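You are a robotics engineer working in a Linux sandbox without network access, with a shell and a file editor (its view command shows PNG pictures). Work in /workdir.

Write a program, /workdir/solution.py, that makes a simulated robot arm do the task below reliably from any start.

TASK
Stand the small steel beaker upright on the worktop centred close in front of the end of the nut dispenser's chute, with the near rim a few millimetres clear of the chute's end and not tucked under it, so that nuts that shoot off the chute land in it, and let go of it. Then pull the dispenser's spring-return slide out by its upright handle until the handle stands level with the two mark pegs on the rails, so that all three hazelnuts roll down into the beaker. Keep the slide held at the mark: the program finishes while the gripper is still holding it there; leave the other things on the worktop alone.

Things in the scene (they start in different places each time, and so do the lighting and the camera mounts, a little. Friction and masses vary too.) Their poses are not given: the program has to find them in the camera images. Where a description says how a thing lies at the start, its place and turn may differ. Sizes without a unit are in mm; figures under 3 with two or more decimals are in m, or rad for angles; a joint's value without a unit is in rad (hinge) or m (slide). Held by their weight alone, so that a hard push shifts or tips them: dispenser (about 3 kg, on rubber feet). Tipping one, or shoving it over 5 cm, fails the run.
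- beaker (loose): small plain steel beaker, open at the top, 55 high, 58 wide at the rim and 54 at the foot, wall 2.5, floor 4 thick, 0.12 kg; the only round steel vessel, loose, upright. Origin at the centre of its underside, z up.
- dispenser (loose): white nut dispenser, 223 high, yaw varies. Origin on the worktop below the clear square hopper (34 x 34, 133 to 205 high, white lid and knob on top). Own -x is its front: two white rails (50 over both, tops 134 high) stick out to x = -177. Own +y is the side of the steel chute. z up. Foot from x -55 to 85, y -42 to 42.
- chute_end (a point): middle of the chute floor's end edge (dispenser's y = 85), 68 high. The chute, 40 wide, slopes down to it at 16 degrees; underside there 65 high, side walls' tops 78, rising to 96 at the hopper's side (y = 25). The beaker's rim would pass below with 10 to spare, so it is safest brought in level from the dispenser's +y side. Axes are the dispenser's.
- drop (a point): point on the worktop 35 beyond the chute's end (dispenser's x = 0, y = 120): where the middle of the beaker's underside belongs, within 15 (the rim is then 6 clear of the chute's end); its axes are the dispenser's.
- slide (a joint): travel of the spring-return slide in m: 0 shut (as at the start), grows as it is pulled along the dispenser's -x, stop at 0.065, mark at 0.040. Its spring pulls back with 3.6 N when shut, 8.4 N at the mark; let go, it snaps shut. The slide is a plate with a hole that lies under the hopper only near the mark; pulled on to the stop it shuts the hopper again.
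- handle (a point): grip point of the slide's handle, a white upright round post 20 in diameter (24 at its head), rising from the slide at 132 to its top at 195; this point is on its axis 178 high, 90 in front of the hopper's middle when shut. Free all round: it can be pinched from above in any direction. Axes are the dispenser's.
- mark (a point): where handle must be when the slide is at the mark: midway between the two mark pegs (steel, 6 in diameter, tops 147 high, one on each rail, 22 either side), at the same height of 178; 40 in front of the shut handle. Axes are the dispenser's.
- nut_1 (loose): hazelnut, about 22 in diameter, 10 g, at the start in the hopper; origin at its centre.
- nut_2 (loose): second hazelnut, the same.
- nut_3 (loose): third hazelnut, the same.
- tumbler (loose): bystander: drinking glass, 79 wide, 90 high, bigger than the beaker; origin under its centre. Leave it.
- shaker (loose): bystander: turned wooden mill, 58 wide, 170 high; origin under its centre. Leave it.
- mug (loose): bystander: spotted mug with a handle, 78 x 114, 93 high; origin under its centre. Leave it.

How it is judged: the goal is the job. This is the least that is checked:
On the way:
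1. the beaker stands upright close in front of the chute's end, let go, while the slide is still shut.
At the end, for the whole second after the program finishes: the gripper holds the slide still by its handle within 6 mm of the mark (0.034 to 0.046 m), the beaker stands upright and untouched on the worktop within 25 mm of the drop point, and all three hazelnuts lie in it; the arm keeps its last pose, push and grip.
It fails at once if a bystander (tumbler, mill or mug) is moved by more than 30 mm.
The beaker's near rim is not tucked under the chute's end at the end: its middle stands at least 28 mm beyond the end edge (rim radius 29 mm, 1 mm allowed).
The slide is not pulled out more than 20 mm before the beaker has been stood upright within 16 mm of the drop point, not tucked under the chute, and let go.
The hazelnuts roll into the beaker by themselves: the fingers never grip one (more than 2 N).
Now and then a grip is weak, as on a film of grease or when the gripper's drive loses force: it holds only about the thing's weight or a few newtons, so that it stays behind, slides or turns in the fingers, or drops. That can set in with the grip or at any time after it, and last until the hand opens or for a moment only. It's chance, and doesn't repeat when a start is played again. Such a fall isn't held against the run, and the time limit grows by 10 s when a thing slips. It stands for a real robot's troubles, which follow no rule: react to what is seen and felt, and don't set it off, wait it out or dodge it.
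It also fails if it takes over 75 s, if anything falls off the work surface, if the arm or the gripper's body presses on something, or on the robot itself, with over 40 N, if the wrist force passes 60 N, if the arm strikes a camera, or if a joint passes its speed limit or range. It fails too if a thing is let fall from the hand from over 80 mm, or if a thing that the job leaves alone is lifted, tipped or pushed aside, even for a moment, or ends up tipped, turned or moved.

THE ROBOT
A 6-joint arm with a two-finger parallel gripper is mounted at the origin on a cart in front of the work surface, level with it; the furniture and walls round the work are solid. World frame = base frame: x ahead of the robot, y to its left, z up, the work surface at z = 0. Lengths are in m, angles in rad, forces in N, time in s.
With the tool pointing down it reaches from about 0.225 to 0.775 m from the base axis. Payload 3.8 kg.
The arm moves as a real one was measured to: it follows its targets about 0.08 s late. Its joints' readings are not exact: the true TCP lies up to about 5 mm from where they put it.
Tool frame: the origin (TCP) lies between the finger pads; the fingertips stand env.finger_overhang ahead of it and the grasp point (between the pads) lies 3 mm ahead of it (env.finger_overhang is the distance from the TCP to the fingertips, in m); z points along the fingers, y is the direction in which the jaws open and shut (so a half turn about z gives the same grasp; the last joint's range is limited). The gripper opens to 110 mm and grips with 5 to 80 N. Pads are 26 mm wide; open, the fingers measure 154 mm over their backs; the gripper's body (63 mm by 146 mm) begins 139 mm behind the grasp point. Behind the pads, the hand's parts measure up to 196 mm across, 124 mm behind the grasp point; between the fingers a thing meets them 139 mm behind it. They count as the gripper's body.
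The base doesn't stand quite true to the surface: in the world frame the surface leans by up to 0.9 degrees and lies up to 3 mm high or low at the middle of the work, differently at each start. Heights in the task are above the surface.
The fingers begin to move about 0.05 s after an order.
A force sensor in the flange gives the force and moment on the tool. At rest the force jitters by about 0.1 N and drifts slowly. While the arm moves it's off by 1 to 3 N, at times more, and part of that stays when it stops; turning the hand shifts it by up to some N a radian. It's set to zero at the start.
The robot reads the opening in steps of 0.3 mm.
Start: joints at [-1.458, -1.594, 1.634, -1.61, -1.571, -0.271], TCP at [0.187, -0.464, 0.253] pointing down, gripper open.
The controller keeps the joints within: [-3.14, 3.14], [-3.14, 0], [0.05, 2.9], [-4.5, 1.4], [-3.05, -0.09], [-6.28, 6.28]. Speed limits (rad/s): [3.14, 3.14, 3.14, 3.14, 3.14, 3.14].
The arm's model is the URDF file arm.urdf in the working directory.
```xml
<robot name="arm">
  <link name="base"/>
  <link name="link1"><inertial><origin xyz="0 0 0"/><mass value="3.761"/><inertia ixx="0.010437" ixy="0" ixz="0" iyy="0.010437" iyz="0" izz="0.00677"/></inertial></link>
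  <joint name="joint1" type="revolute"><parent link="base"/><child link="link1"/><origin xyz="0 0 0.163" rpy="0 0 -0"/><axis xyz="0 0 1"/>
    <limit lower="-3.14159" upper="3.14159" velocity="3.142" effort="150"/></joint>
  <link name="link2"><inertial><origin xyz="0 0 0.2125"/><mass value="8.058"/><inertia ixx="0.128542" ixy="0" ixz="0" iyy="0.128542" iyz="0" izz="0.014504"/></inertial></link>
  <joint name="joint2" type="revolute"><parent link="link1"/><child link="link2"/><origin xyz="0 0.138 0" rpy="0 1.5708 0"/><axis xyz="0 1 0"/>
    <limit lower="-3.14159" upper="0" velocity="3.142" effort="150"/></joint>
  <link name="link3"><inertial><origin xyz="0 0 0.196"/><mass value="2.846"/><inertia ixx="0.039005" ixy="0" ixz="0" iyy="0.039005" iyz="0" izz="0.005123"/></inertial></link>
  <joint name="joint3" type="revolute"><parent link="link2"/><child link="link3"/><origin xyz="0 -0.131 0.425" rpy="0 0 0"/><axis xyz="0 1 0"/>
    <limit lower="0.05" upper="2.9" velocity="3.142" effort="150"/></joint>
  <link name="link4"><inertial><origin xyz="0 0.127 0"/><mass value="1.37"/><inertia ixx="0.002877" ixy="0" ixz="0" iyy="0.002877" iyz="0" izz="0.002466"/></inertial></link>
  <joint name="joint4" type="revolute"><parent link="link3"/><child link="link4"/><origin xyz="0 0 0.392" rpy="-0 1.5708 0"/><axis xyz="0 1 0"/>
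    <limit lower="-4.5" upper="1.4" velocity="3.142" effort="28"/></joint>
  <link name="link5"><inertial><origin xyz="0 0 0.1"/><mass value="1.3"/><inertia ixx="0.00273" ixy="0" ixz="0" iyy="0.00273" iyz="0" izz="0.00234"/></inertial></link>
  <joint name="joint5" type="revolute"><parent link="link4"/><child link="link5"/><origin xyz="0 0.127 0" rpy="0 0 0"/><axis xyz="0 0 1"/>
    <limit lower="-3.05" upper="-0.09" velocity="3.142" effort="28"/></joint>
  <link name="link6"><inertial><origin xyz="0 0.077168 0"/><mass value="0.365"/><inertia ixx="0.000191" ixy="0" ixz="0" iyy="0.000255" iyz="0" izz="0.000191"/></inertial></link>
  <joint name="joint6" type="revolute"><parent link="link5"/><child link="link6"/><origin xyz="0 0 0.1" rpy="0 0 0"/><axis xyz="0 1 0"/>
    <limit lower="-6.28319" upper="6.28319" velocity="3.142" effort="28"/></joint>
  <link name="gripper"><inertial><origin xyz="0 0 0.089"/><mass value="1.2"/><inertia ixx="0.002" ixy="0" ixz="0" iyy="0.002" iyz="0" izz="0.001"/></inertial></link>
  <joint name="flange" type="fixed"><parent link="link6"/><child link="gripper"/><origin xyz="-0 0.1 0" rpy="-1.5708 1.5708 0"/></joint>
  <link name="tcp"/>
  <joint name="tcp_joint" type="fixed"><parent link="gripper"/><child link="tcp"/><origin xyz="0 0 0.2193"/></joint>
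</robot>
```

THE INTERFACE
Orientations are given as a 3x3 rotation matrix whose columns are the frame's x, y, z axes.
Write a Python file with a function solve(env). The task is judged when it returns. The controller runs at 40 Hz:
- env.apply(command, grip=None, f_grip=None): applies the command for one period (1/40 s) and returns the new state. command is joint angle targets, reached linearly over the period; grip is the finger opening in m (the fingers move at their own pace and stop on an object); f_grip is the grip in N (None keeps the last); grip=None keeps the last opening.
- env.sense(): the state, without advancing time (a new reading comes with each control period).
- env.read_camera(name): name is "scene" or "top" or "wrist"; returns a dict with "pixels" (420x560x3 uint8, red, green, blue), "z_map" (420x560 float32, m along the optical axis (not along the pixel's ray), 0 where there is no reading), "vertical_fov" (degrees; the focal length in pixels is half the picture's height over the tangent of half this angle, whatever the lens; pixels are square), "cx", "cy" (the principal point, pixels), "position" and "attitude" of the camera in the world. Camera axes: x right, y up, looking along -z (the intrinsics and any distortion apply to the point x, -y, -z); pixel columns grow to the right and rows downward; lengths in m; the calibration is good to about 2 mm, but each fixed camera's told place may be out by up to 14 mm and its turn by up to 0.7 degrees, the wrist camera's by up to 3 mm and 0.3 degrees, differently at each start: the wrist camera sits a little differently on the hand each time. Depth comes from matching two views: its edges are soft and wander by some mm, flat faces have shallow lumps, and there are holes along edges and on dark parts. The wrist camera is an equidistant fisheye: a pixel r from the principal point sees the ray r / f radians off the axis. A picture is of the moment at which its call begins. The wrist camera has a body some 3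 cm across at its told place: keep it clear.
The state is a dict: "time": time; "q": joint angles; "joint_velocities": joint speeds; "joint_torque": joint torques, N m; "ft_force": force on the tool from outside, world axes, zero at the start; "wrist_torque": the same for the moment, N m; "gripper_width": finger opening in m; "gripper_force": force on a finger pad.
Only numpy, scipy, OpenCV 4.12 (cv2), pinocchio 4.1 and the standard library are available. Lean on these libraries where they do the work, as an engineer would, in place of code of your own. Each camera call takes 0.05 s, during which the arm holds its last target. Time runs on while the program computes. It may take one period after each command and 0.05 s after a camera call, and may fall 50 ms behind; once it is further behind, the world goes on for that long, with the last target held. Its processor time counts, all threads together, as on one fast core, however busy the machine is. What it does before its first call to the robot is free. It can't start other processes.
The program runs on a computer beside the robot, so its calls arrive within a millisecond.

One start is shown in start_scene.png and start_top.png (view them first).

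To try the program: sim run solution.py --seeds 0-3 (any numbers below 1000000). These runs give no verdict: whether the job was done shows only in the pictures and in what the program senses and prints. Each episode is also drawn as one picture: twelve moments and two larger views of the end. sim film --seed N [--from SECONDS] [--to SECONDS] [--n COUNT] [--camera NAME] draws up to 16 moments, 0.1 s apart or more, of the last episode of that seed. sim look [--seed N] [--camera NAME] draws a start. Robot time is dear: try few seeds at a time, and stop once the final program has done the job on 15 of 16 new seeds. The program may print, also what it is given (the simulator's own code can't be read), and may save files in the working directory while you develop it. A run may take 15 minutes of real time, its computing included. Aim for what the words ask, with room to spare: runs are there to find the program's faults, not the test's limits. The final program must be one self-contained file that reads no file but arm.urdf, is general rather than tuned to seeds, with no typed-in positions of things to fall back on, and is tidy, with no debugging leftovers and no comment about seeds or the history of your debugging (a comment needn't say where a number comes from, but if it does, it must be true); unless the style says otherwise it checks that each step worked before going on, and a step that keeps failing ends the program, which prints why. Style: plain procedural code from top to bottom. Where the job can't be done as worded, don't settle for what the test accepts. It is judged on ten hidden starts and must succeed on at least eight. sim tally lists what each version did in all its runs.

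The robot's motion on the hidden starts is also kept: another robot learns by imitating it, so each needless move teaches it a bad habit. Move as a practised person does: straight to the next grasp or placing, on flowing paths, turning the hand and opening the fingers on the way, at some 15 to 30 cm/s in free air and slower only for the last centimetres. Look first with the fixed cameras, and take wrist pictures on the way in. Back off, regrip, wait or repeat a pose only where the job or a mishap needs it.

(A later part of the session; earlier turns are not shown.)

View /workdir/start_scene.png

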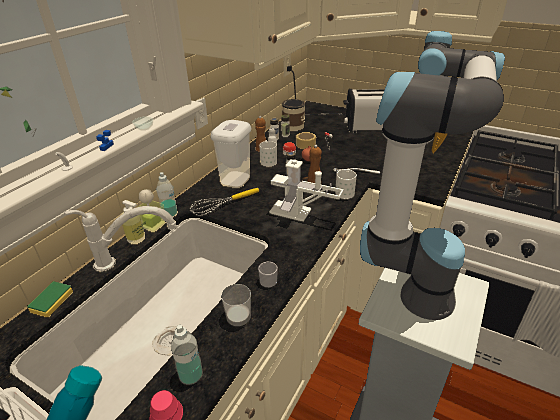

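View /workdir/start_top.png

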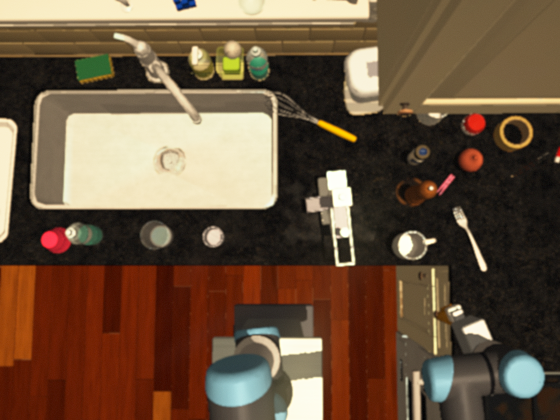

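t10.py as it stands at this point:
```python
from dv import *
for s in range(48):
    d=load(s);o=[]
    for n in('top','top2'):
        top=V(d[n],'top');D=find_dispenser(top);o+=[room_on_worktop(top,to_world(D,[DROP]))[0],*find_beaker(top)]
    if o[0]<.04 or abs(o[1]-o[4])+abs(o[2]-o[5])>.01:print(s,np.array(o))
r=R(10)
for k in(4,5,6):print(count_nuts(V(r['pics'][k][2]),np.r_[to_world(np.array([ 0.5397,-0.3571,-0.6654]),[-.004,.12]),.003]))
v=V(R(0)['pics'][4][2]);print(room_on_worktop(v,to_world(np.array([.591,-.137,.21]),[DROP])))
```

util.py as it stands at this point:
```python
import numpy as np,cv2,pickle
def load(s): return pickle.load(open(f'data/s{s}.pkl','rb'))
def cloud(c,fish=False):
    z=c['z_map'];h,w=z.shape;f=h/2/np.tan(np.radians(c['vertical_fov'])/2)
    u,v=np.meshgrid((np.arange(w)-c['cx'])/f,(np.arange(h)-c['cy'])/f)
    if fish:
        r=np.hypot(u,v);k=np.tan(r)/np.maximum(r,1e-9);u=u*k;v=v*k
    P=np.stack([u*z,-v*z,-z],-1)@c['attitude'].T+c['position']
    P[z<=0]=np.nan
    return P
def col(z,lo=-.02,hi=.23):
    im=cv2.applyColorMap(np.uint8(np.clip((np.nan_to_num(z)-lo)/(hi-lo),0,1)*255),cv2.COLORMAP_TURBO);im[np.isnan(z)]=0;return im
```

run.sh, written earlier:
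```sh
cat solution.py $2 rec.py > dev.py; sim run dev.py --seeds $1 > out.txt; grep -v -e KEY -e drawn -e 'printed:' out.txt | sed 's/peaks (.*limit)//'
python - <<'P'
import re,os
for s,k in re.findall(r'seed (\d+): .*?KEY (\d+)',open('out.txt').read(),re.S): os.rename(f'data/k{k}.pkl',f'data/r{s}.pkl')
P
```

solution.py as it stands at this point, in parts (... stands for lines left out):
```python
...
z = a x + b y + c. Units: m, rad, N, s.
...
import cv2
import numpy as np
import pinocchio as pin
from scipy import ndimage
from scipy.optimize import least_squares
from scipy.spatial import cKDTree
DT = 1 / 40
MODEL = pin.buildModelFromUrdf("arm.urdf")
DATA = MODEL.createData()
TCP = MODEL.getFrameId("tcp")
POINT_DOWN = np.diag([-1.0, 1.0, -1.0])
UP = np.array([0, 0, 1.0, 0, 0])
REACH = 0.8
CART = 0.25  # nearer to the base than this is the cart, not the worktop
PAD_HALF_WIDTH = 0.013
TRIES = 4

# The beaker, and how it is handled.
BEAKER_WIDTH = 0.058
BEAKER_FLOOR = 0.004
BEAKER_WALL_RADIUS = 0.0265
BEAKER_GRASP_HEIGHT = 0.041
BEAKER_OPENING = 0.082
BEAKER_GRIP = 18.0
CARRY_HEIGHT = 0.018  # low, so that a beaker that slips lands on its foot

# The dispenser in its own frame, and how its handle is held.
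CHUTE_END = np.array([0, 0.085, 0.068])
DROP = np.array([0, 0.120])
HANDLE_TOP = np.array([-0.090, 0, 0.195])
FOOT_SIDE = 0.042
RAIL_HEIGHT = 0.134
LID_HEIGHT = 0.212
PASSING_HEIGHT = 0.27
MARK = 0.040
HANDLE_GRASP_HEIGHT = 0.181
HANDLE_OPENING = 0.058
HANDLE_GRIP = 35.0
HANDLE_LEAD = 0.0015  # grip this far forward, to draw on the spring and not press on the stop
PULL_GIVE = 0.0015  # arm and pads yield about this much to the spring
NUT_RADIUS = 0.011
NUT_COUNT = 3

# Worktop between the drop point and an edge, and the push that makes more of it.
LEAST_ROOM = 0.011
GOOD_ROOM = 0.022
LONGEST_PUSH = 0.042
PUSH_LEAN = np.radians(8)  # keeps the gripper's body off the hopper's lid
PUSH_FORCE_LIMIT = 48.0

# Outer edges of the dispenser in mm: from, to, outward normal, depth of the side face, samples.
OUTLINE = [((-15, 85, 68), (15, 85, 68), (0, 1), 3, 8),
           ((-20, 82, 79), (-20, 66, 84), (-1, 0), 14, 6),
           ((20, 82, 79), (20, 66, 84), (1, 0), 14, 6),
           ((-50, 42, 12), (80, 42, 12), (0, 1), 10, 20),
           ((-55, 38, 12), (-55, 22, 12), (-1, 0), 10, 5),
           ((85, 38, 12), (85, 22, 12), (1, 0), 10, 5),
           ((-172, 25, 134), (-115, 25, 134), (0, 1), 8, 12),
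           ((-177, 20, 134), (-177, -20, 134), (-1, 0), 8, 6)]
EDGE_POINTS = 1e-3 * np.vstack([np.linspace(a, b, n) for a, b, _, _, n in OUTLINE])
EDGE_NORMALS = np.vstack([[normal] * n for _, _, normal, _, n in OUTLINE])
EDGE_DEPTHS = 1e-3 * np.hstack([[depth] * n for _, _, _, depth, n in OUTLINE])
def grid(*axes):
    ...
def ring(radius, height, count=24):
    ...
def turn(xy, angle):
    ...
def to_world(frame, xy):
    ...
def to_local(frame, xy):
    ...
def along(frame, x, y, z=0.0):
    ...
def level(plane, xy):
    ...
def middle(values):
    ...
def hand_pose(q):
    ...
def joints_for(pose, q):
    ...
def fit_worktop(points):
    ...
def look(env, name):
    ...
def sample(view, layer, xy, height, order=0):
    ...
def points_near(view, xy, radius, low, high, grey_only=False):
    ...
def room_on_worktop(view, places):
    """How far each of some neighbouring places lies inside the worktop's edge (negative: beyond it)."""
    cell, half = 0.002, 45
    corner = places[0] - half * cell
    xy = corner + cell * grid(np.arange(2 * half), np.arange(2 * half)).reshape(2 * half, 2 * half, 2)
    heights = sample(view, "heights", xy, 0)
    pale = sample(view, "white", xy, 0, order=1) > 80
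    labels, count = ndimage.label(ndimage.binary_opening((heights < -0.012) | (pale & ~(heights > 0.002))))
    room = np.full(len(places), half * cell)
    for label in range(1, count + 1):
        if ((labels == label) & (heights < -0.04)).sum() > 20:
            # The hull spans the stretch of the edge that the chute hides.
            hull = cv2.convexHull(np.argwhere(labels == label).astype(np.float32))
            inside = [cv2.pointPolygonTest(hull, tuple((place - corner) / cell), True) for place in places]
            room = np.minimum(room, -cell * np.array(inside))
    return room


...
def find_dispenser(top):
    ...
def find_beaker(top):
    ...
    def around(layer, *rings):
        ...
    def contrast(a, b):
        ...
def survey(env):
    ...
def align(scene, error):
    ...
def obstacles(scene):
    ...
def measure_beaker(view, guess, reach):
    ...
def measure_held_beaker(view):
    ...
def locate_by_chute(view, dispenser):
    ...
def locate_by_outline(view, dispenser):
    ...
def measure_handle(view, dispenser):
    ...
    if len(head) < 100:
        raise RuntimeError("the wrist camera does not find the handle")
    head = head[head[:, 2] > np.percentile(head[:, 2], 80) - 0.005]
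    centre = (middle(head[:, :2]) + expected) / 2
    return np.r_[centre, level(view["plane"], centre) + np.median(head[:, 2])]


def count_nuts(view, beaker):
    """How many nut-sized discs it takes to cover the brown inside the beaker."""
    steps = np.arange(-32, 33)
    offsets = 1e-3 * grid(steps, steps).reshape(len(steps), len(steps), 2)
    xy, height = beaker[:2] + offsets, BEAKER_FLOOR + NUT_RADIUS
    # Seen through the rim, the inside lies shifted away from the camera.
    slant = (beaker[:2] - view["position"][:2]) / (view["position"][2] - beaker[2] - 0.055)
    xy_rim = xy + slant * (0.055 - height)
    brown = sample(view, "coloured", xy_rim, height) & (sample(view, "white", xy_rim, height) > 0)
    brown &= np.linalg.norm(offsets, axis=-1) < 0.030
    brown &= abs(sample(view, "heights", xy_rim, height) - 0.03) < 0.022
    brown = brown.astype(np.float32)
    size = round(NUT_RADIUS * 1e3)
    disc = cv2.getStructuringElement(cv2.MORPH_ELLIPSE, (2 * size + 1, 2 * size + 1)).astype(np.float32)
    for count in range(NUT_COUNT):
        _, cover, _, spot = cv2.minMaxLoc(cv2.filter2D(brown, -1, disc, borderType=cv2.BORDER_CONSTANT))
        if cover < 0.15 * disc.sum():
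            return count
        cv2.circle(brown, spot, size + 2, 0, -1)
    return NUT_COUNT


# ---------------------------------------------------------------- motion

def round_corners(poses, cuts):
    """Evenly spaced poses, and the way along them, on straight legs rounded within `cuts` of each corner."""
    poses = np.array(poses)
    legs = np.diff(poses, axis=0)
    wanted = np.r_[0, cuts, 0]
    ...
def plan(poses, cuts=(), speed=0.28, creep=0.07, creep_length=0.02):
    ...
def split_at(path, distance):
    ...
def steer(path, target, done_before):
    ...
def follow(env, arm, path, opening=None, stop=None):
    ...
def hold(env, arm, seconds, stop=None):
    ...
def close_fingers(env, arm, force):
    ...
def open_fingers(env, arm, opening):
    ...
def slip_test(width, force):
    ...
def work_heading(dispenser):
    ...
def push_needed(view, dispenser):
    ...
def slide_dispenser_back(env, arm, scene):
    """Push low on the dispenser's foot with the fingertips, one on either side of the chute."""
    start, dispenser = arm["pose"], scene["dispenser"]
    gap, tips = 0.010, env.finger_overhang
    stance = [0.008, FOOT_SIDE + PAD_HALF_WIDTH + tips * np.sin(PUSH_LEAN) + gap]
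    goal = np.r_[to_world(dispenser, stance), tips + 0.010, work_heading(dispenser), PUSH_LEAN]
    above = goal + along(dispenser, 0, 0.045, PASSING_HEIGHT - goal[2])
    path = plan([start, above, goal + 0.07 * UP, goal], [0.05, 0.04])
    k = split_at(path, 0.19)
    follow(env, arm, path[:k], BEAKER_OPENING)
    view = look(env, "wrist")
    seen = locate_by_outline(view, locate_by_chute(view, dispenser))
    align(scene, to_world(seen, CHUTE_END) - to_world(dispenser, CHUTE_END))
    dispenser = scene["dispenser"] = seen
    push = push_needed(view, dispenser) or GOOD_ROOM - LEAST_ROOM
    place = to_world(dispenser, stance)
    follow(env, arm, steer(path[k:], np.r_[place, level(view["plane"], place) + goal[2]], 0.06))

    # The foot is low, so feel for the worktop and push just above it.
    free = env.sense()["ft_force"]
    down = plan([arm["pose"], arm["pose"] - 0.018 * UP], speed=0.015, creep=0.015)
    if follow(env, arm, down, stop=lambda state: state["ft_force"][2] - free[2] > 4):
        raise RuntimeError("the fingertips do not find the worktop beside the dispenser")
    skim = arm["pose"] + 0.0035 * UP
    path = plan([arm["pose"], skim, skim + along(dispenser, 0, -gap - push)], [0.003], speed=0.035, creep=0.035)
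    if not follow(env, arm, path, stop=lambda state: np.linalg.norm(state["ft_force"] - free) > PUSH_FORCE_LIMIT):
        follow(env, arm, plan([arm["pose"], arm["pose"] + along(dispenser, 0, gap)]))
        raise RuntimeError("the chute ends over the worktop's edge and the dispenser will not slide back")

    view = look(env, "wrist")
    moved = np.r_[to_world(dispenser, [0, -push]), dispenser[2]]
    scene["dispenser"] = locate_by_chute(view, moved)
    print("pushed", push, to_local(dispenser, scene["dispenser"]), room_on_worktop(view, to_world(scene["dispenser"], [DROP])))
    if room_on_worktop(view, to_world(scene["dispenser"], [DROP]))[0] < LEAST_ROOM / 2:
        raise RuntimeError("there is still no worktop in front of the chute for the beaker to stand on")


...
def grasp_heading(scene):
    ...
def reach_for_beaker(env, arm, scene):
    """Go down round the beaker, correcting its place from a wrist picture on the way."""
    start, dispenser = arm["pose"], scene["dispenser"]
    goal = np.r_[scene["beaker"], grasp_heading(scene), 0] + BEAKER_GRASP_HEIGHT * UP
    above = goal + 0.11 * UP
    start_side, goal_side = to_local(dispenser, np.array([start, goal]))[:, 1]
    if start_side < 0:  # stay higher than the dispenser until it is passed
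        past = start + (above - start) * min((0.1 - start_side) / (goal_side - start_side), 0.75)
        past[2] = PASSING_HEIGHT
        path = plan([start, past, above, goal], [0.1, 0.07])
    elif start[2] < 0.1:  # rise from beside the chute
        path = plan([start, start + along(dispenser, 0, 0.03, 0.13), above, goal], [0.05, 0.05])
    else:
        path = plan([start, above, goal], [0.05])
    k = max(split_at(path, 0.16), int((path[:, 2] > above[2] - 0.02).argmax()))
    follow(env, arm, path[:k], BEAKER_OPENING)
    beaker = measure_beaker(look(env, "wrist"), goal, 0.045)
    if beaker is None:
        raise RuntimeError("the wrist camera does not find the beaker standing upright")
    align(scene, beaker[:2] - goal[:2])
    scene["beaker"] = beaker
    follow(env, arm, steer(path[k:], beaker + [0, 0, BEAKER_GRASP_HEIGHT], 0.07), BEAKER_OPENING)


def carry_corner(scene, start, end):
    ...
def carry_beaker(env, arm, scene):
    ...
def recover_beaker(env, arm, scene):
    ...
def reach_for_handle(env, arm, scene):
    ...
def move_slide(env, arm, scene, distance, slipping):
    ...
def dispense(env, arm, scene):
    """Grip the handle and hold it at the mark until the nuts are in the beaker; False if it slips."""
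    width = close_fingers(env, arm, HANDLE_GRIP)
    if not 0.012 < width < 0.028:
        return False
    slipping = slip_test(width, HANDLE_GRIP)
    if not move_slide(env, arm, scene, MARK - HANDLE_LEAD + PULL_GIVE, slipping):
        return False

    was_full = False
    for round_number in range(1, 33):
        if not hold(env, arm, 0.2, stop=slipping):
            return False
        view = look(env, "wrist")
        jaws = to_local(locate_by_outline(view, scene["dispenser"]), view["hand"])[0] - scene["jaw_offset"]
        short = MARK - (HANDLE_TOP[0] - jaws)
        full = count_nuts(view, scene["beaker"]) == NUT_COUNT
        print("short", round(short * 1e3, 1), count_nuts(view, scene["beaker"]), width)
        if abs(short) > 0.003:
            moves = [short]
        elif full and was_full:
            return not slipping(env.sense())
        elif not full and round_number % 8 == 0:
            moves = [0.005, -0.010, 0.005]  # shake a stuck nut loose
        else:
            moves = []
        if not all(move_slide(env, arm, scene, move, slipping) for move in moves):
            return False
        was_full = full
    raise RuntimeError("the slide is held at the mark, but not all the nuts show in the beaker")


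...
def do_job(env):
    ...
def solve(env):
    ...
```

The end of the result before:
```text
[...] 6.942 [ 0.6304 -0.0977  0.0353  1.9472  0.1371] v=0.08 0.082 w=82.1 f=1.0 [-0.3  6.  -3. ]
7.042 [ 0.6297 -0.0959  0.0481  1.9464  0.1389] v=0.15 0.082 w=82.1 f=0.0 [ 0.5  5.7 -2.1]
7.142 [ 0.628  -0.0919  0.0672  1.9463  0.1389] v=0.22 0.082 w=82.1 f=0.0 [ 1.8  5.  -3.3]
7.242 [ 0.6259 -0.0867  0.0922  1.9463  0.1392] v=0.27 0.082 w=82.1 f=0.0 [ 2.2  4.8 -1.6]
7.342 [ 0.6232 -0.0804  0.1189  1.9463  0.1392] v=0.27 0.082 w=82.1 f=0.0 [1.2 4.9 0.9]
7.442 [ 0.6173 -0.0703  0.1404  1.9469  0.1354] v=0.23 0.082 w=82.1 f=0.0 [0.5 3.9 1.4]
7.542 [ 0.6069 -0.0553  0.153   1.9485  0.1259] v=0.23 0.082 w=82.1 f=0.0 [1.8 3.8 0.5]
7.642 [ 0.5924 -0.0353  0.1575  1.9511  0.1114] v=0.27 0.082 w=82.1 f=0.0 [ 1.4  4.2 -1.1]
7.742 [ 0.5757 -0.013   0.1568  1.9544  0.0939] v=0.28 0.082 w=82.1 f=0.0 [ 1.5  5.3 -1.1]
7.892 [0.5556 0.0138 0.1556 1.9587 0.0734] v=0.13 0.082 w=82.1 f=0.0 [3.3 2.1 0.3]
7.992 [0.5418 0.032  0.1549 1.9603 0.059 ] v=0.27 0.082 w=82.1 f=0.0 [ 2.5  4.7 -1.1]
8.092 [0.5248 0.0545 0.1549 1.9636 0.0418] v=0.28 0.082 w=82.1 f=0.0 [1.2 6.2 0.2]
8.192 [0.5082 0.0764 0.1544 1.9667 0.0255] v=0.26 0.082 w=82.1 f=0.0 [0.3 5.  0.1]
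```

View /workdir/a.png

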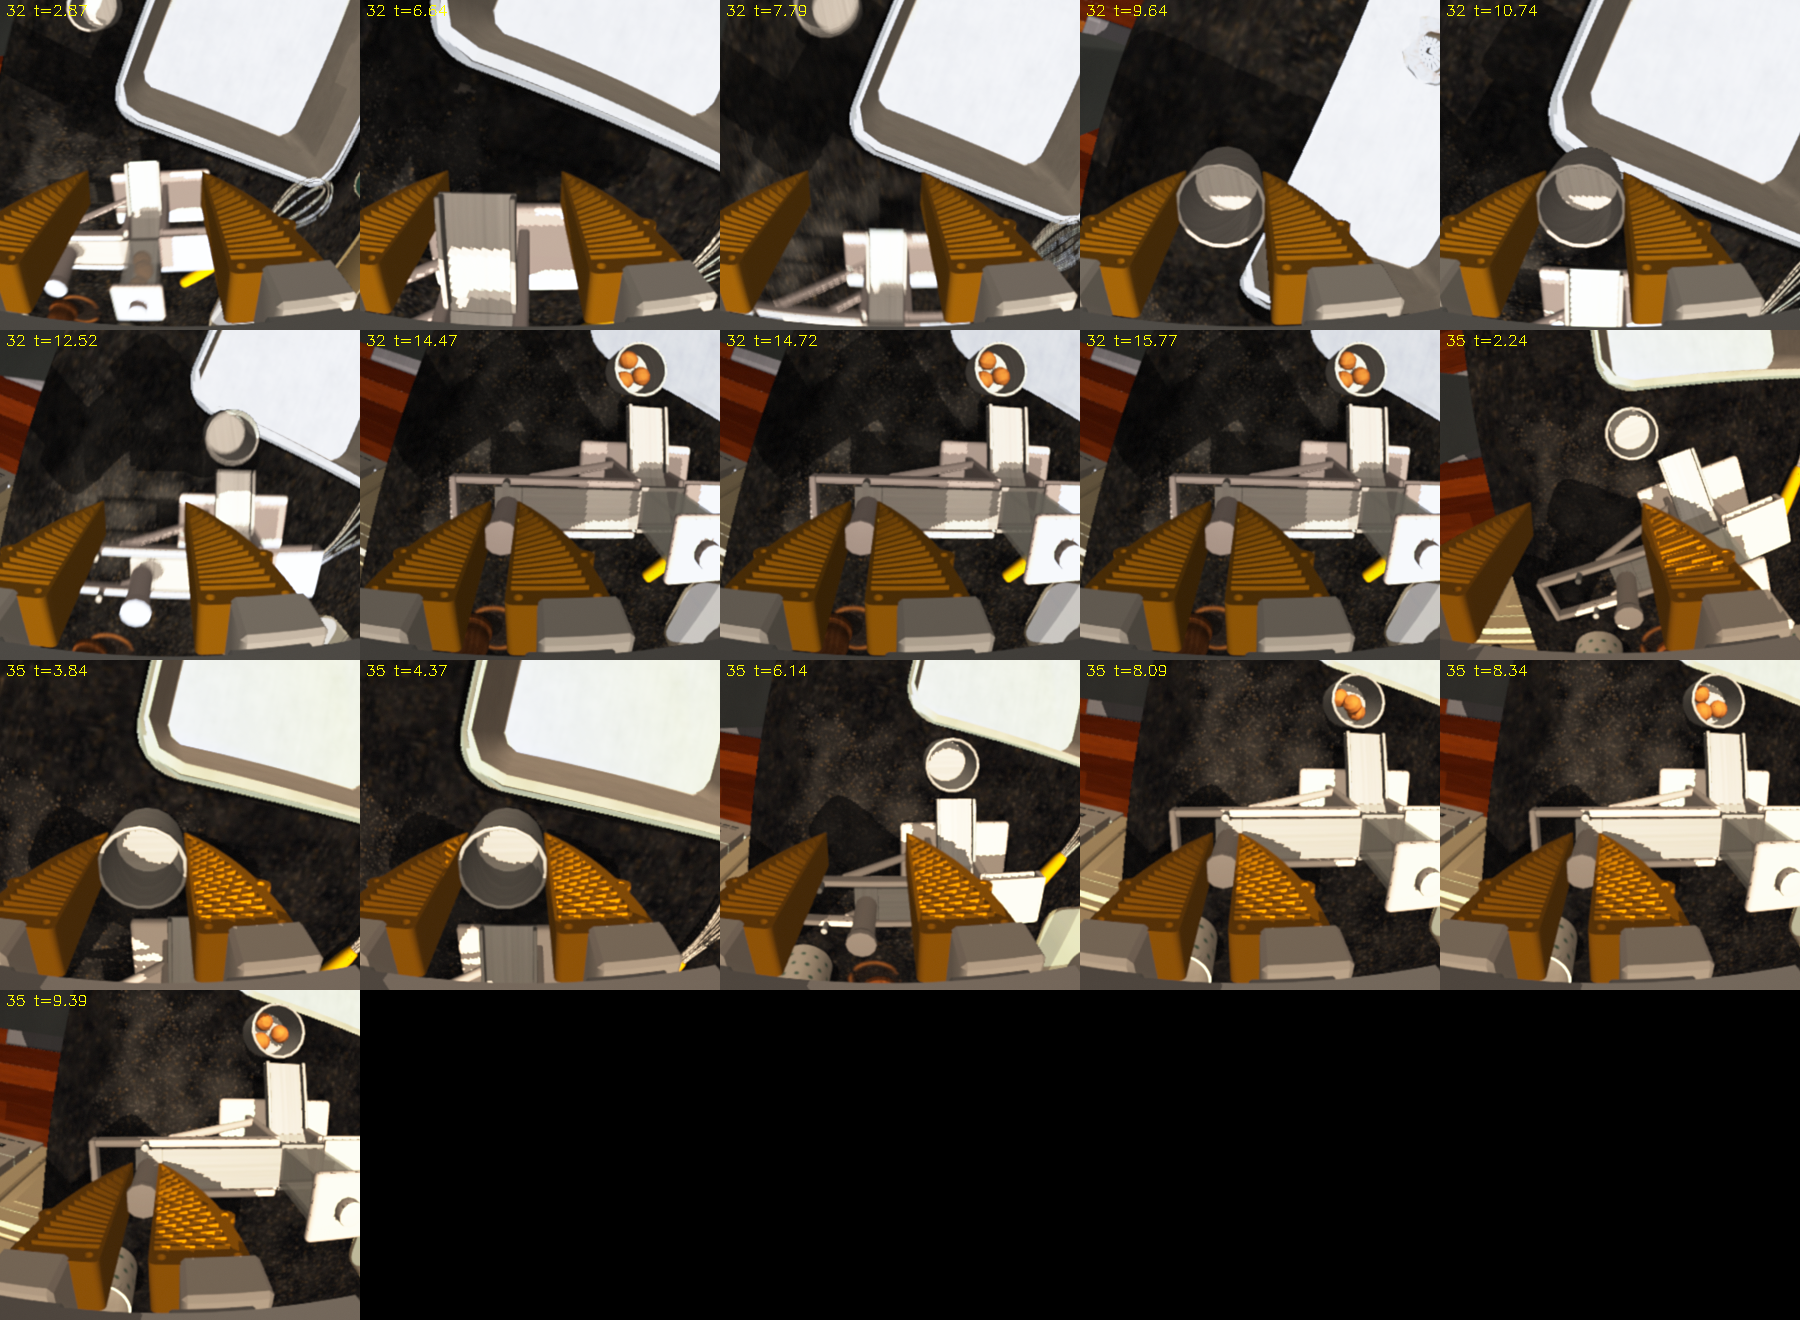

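```bash
cd /workdir; python - <<'E'
s=open('solution.py').read()
a=s.index('def count_nuts');b=s.index('# ---------------------------------------------------------------- motion')
s=s[:a]+'''def count_nuts(view, beaker):
    """How many nut-sized discs it takes to cover the brown that shows through the beaker's rim."""
    steps = np.arange(-0.03, 0.0301, 0.001)
    offsets = grid(steps, steps).reshape(len(steps), len(steps), 2)
    xy = beaker[:2] + offsets
    brown = (sample(view, "coloured", xy, BEAKER_HEIGHT) & ~(sample(view, "heights", xy, BEAKER_HEIGHT) < 0.008)
             & (np.linalg.norm(offsets, axis=-1) < BEAKER_WALL_RADIUS)).astype(np.float32)
    size = round(0.9 * NUT_RADIUS / 0.001)  # the nuts lie farther off than the rim
    disc = cv2.getStructuringElement(cv2.MORPH_ELLIPSE, (2 * size + 1, 2 * size + 1)).astype(np.float32)
    for count in range(NUT_COUNT):
        _, cover, _, spot = cv2.minMaxLoc(cv2.filter2D(brown, -1, disc, borderType=cv2.BORDER_CONSTANT))
        print("   cover", round(cover / disc.sum(), 2), end="")
        if cover < 0.12 * disc.sum():
            return count
        cv2.circle(brown, spot, size + 2, 0, -1)
    return NUT_COUNT


'''+s[b:]
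s=s.replace('BEAKER_FLOOR = 0.004\n','BEAKER_HEIGHT = 0.055\nBEAKER_FLOOR = 0.004\n')
s=s.replace('''    k = max(split_at(path, 0.16), int((path[:, 2] > above[2] - 0.02).argmax()))
''','''    overhead = (np.linalg.norm(path[:, :2] - goal[:2], axis=1) < 0.06) & (path[:, 2] > above[2] - 0.03)
    k = int(overhead.argmax())
''')
s=s.replace('''    gap, tips = 0.010, env.finger_overhang
    stance = [0.008, FOOT_SIDE + PAD_HALF_WIDTH + tips * np.sin(PUSH_LEAN) + gap]
    goal = np.r_[to_world(dispenser, stance), tips + 0.010,''','''    gap, tips = 0.014, env.finger_overhang
    stance = [0.008, FOOT_SIDE + TIP_HALF_WIDTH + tips * np.sin(PUSH_LEAN) + gap]
    goal = np.r_[to_world(dispenser, stance), tips + 0.008,''')
s=s.replace('PAD_HALF_WIDTH = 0.013\n','PAD_HALF_WIDTH = 0.013\nTIP_HALF_WIDTH = 0.008\n')
s=s.replace('round(short * 1e3, 1), count_nuts(view, scene["beaker"]), width','round(short * 1e3, 1), full, round(width, 4)')
open('solution.py','w').write(s)
E
bash run.sh 1-8
```

```text
seed 1: ran (10.9 s, 0.05 s of it while the program computed)
  : {'wrist_N': 9.5, 'joint_speed': 0.39}
    room 0.03438372767301791
    held [-0.001   0.0014 -0.0411]
    held [-0.0009  0.0014 -0.0412] corr [ 0.0001 -0.0016]
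    beaker off [-2.2776 -0.6008] handle [-88.8838   0.2364] dyaw -0.013264953001812962
       cover 0.89   cover 0.75   cover 0.45short 2.0 True 0.0192
       cover 0.87   cover 0.7   cover 0.29short 2.0 True 0.0192
    Done: the nuts are in the beaker and the slide is held at the mark.
seed 2: ran (11.99 s, 0.07 s of it while the program computed)
  : {'wrist_N': 10.4, 'joint_speed': 0.23}
    room 0.09
    held [ 0.0015 -0.0012 -0.0406]
    held [ 0.0017 -0.0012 -0.0407] corr [0.001  0.0025]
    beaker off [-1.6692 -0.0391] handle [-89.9622  -0.0172] dyaw -0.0137616478535465
       cover 0.98   cover 0.8   cover 0.52short -0.1 True 0.0192
       cover 0.91   cover 0.81   cover 0.46short 0.1 True 0.0192
    Done: the nuts are in the beaker and the slide is held at the mark.
seed 3: ran (12.46 s, 0.06 s of it while the program computed)
  : {'wrist_N': 13.31, 'joint_speed': 0.24}
    room 0.09
    held [ 0.0019 -0.0008 -0.0416]
    held [ 0.0025 -0.0011 -0.0416] corr [0.003  0.0013]
    beaker off [-0.1757 -0.4185] handle [-90.4499   0.4807] dyaw 0.033567145348387895
       cover 0.93   cover 0.83   cover 0.65short -0.2 True 0.0192
       cover 0.86   cover 0.71   cover 0.3short -0.1 True 0.0192
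    Done: the nuts are in the beaker and the slide is held at the mark.
seed 4: ran (16.86 s, 0.06 s of it while the program computed)
  : {'wrist_N': 23.82, 'joint_speed': 0.29}
    room 0.009486832980505138
    The chute ends at the worktop's edge: sliding the dispenser back first.
    room 0.012
    pushed 0.011 [-0.0011 -0.0089] [0.0141]
    held [ 0.0018 -0.0004 -0.041 ]
    held [ 0.002  -0.0004 -0.0411] corr [0.0009 0.0009]
    beaker off [-1.4738 -0.5171] handle [-89.1398  -0.0311] dyaw 0.011699835282459992
       cover 0.96   cover 0.8   cover 0.08short 1.1 False 0.0192
       cover 0.89   cover 0.65   cover 0.42short 1.3 True 0.0192
       cover 0.88   cover 0.65   cover 0.42short 1.3 True 0.0192
    Done: the nuts are in the beaker and the slide is held at the mark.
seed 5: ran (11.77 s, 0.07 s of it while the program computed)
  : {'wrist_N': 10.36, 'joint_speed': 0.24}
    room 0.09
    held [ 0.0014 -0.0012 -0.0401]
    held [ 0.0015 -0.0013 -0.0402] corr [-0.004   0.0093]
    beaker off [1.0867 0.2022] handle [-90.7512  -0.379 ] dyaw 0.06184264976832732
       cover 0.95   cover 0.83   cover 0.57short -0.5 True 0.0195
       cover 0.86   cover 0.79   cover 0.46short -0.5 True 0.0195
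    Done: the nuts are in the beaker and the slide is held at the mark.
seed 6: ran (11.86 s, 0.06 s of it while the program computed)
  : {'wrist_N': 9.46, 'joint_speed': 0.28}
    room 0.07071067811865475
    held [ 0.0011 -0.0011 -0.0404]
    held [ 0.0016 -0.0011 -0.0404] corr [-0.0034  0.0007]
    beaker off [-0.1904 -0.2389] handle [-89.4825  -0.0422] dyaw 0.028835356504773424
       cover 0.93   cover 0.85   cover 0.42short 1.1 True 0.0192
       cover 0.9   cover 0.85   cover 0.43short 1.1 True 0.0192
    Done: the nuts are in the beaker and the slide is held at the mark.
seed 7: ran (11.68 s, 0.06 s of it while the program computed)
  : {'wrist_N': 11.23, 'joint_speed': 0.27}
    room 0.09
    held [ 0.0013  0.0003 -0.0401]
    held [ 0.0016  0.0001 -0.0401] corr [-0.0049 -0.0014]
    beaker off [-0.7571 -0.522 ] handle [-91.2146  -0.6393] dyaw 0.001574739442650186
       cover 0.98   cover 0.81   cover 0.46short -1.1 True 0.0192
       cover 0.89   cover 0.83   cover 0.46short -1.1 True 0.0192
    Done: the nuts are in the beaker and the slide is held at the mark.
seed 8: ran (11.79 s, 0.07 s of it while the program computed)
  : {'wrist_N': 9.55, 'joint_speed': 0.31}
    room 0.06933974329343887
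    held [ 0.0009  0.0006 -0.0408]
    held [ 0.0009  0.0006 -0.0408] corr [ 0.0024 -0.0019]
    beaker off [-1.5371  0.1873] handle [-90.088    0.4991] dyaw -0.015352400578062309
       cover 0.85   cover 0.82   cover 0.5short 0.2 True 0.0192
       cover 0.85   cover 0.76   cover 0.47short 0.2 True 0.0192
    Done: the nuts are in the beaker and the slide is held at the mark.
8 run
```

```bash
cd /workdir; sed -i 's/order=1) > 80/order=1) > 115/; s/^LEAST_ROOM = 0.011/LEAST_ROOM = 0.010/' solution.py; python t10.py | head -20
cat > inj.py <<'E'

import types as _ty
_s0=solve
def solve(env):
    st=dict(t0=None,done=False,g=None,mode=None)
    def cam(n):
        c=env.read_camera(n)
        if st['mode'] is None:
            st['mode']=MODES[int(abs(c['position'][0])*1e7)];print('mode',st['mode'])
        return c
    def apply(q,g=None,f=None):
        force,delay,length,w=st['mode'];t=env.sense()['time']
        if g is not None: st['g']=g
        if f==force and st['t0'] is None: st['t0']=t
        if st['t0'] is not None and not st['done'] and t>st['t0']+delay:
            if st['g']>0 or t>st['t0']+delay+length: st['done']=True;return env.apply(q,st['g'],f)
            return env.apply(q,w,f)
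        return env.apply(q,g,f)
    _s0(_ty.SimpleNamespace(apply=apply,read_camera=cam,sense=env.sense,finger_overhang=env.finger_overhang))
E
python - <<'E'
from util import load
m={2:(18.,1.2,9,.060),5:(18.,.35,9,.0585),6:(35.,.7,9,.07),8:(18.,1.0,.08,.064)}
open('inj.py','a').write('MODES='+repr({int(abs(load(s)['top']['position'][0])*1e7):v for s,v in m.items()})+'\n')
E
bash run.sh 2,5,6,8 inj.py
```

```text
0 [-0.0103  0.488   0.12   -0.0081  0.488   0.124 ]
1 [0.0338 0.472  0.004  0.0331 0.472  0.004 ]
4 [0.01   0.416  0.3    0.0102 0.412  0.3   ]
23 [0.0088 0.46   0.008  0.0115 0.46   0.008 ]
26 [ 0.002   0.42   -0.032   0.0058  0.42   -0.032 ]
27 [0.0307 0.484  0.088  0.0297 0.484  0.092 ]
29 [0.0345 0.448  0.148  0.0357 0.448  0.148 ]
32 [-0.0255  0.484   0.136  -0.024   0.484   0.136 ]
33 [0.022 0.456 0.08  0.019 0.456 0.08 ]
35 [ 0.036   0.56   -0.076   0.0302  0.552  -0.08  ]
36 [-0.0115  0.46    0.092  -0.0136  0.456   0.092 ]
39 [0.0276 0.472  0.028  0.0252 0.472  0.028 ]
40 [ 0.0124  0.444  -0.056   0.01    0.444  -0.056 ]
42 [0.0152 0.476  0.02   0.008  0.476  0.02  ]
43 [ 0.0288  0.456  -0.004   0.028   0.456  -0.004 ]
44 [0.0297 0.472  0.136  0.0312 0.472  0.136 ]
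47 [0.006  0.472  0.04   0.0082 0.472  0.04  ]
   cover 0.00
   cover 0.91   cover 0.73   cover 0.533
   cover 0.88   cover 0.74   cover 0.573
seed 2: ran (13.32 s)
  : {'wrist_N': 10.39, 'joint_speed': 0.23}
    mode (18.0, 1.2, 9, 0.06)
    room 0.09
    held [ 0.0015 -0.0012 -0.0407]
    The beaker slipped.
    held [ 0.0015 -0.0012 -0.0407]
    held [ 0.0015 -0.0015 -0.0409] corr [0.0011 0.0015]
    beaker off [-1.9743 -0.9788] handle [-90.1017   0.0142] dyaw -0.014146759629957817
       cover 0.89   cover 0.83   cover 0.47short -0.3 True 0.0192
       cover 0.89   cover 0.82   cover 0.44short -0.0 True 0.0192
    Done: the nuts are in the beaker and the slide is held at the mark.
seed 5: ran (14.15 s)
  : {'wrist_N': 10.03, 'joint_speed': 0.24}
    mode (18.0, 0.35, 9, 0.0585)
    room 0.09
    The beaker slipped.
    held [ 0.002  -0.0011 -0.0402]
    The beaker slipped.
    held [ 0.0021 -0.0011 -0.041 ]
    held [ 0.002  -0.0013 -0.041 ] corr [-0.0036  0.0092]
    beaker off [0.6381 0.0836] handle [-90.8211  -0.4171] dyaw 0.06177334652588562
       cover 0.94   cover 0.82   cover 0.42short -0.5 True 0.0171
       cover 0.9   cover 0.63   cover 0.44short -0.4 True 0.0171
    Done: the nuts are in the beaker and the slide is held at the mark.
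seed 6: ran (13.27 s)
  : {'wrist_N': 9.33, 'joint_speed': 0.28}
    mode (35.0, 0.7, 9, 0.07)
    room 0.07102112361825881
    held [ 0.001  -0.0011 -0.0405]
    held [ 0.0014 -0.0011 -0.0406] corr [-0.0033  0.0009]
    beaker off [0.6877 0.1735] handle [-89.5226   0.1463] dyaw 0.029252204141070104
    The handle slipped.
       cover 0.98   cover 0.71   cover 0.33short 0.9 True 0.0192
       cover 0.88   cover 0.6   cover 0.19short 1.0 True 0.0192
    Done: the nuts are in the beaker and the slide is held at the mark.
seed 8: ran (13.12 s)
  : {'wrist_N': 25.24, 'joint_speed': 0.31}
    mode (18.0, 1.0, 0.08, 0.064)
    room 0.07045565981523415
    held [ 0.0007  0.0006 -0.0406]
    The beaker slipped.
    held [-0.0012  0.0006 -0.0408]
    held [-0.0008  0.0005 -0.0409] corr [ 0.002  -0.0022]
    beaker off [-2.0795 -0.1521] handle [-90.0957   0.3723] dyaw -0.014682547118398004
       cover 0.94   cover 0.79   cover 0.63short 0.0 True 0.0192
       cover 0.86   cover 0.68   cover 0.34short 0.1 True 0.0192
    Done: the nuts are in the beaker and the slide is held at the mark.
4 run
```

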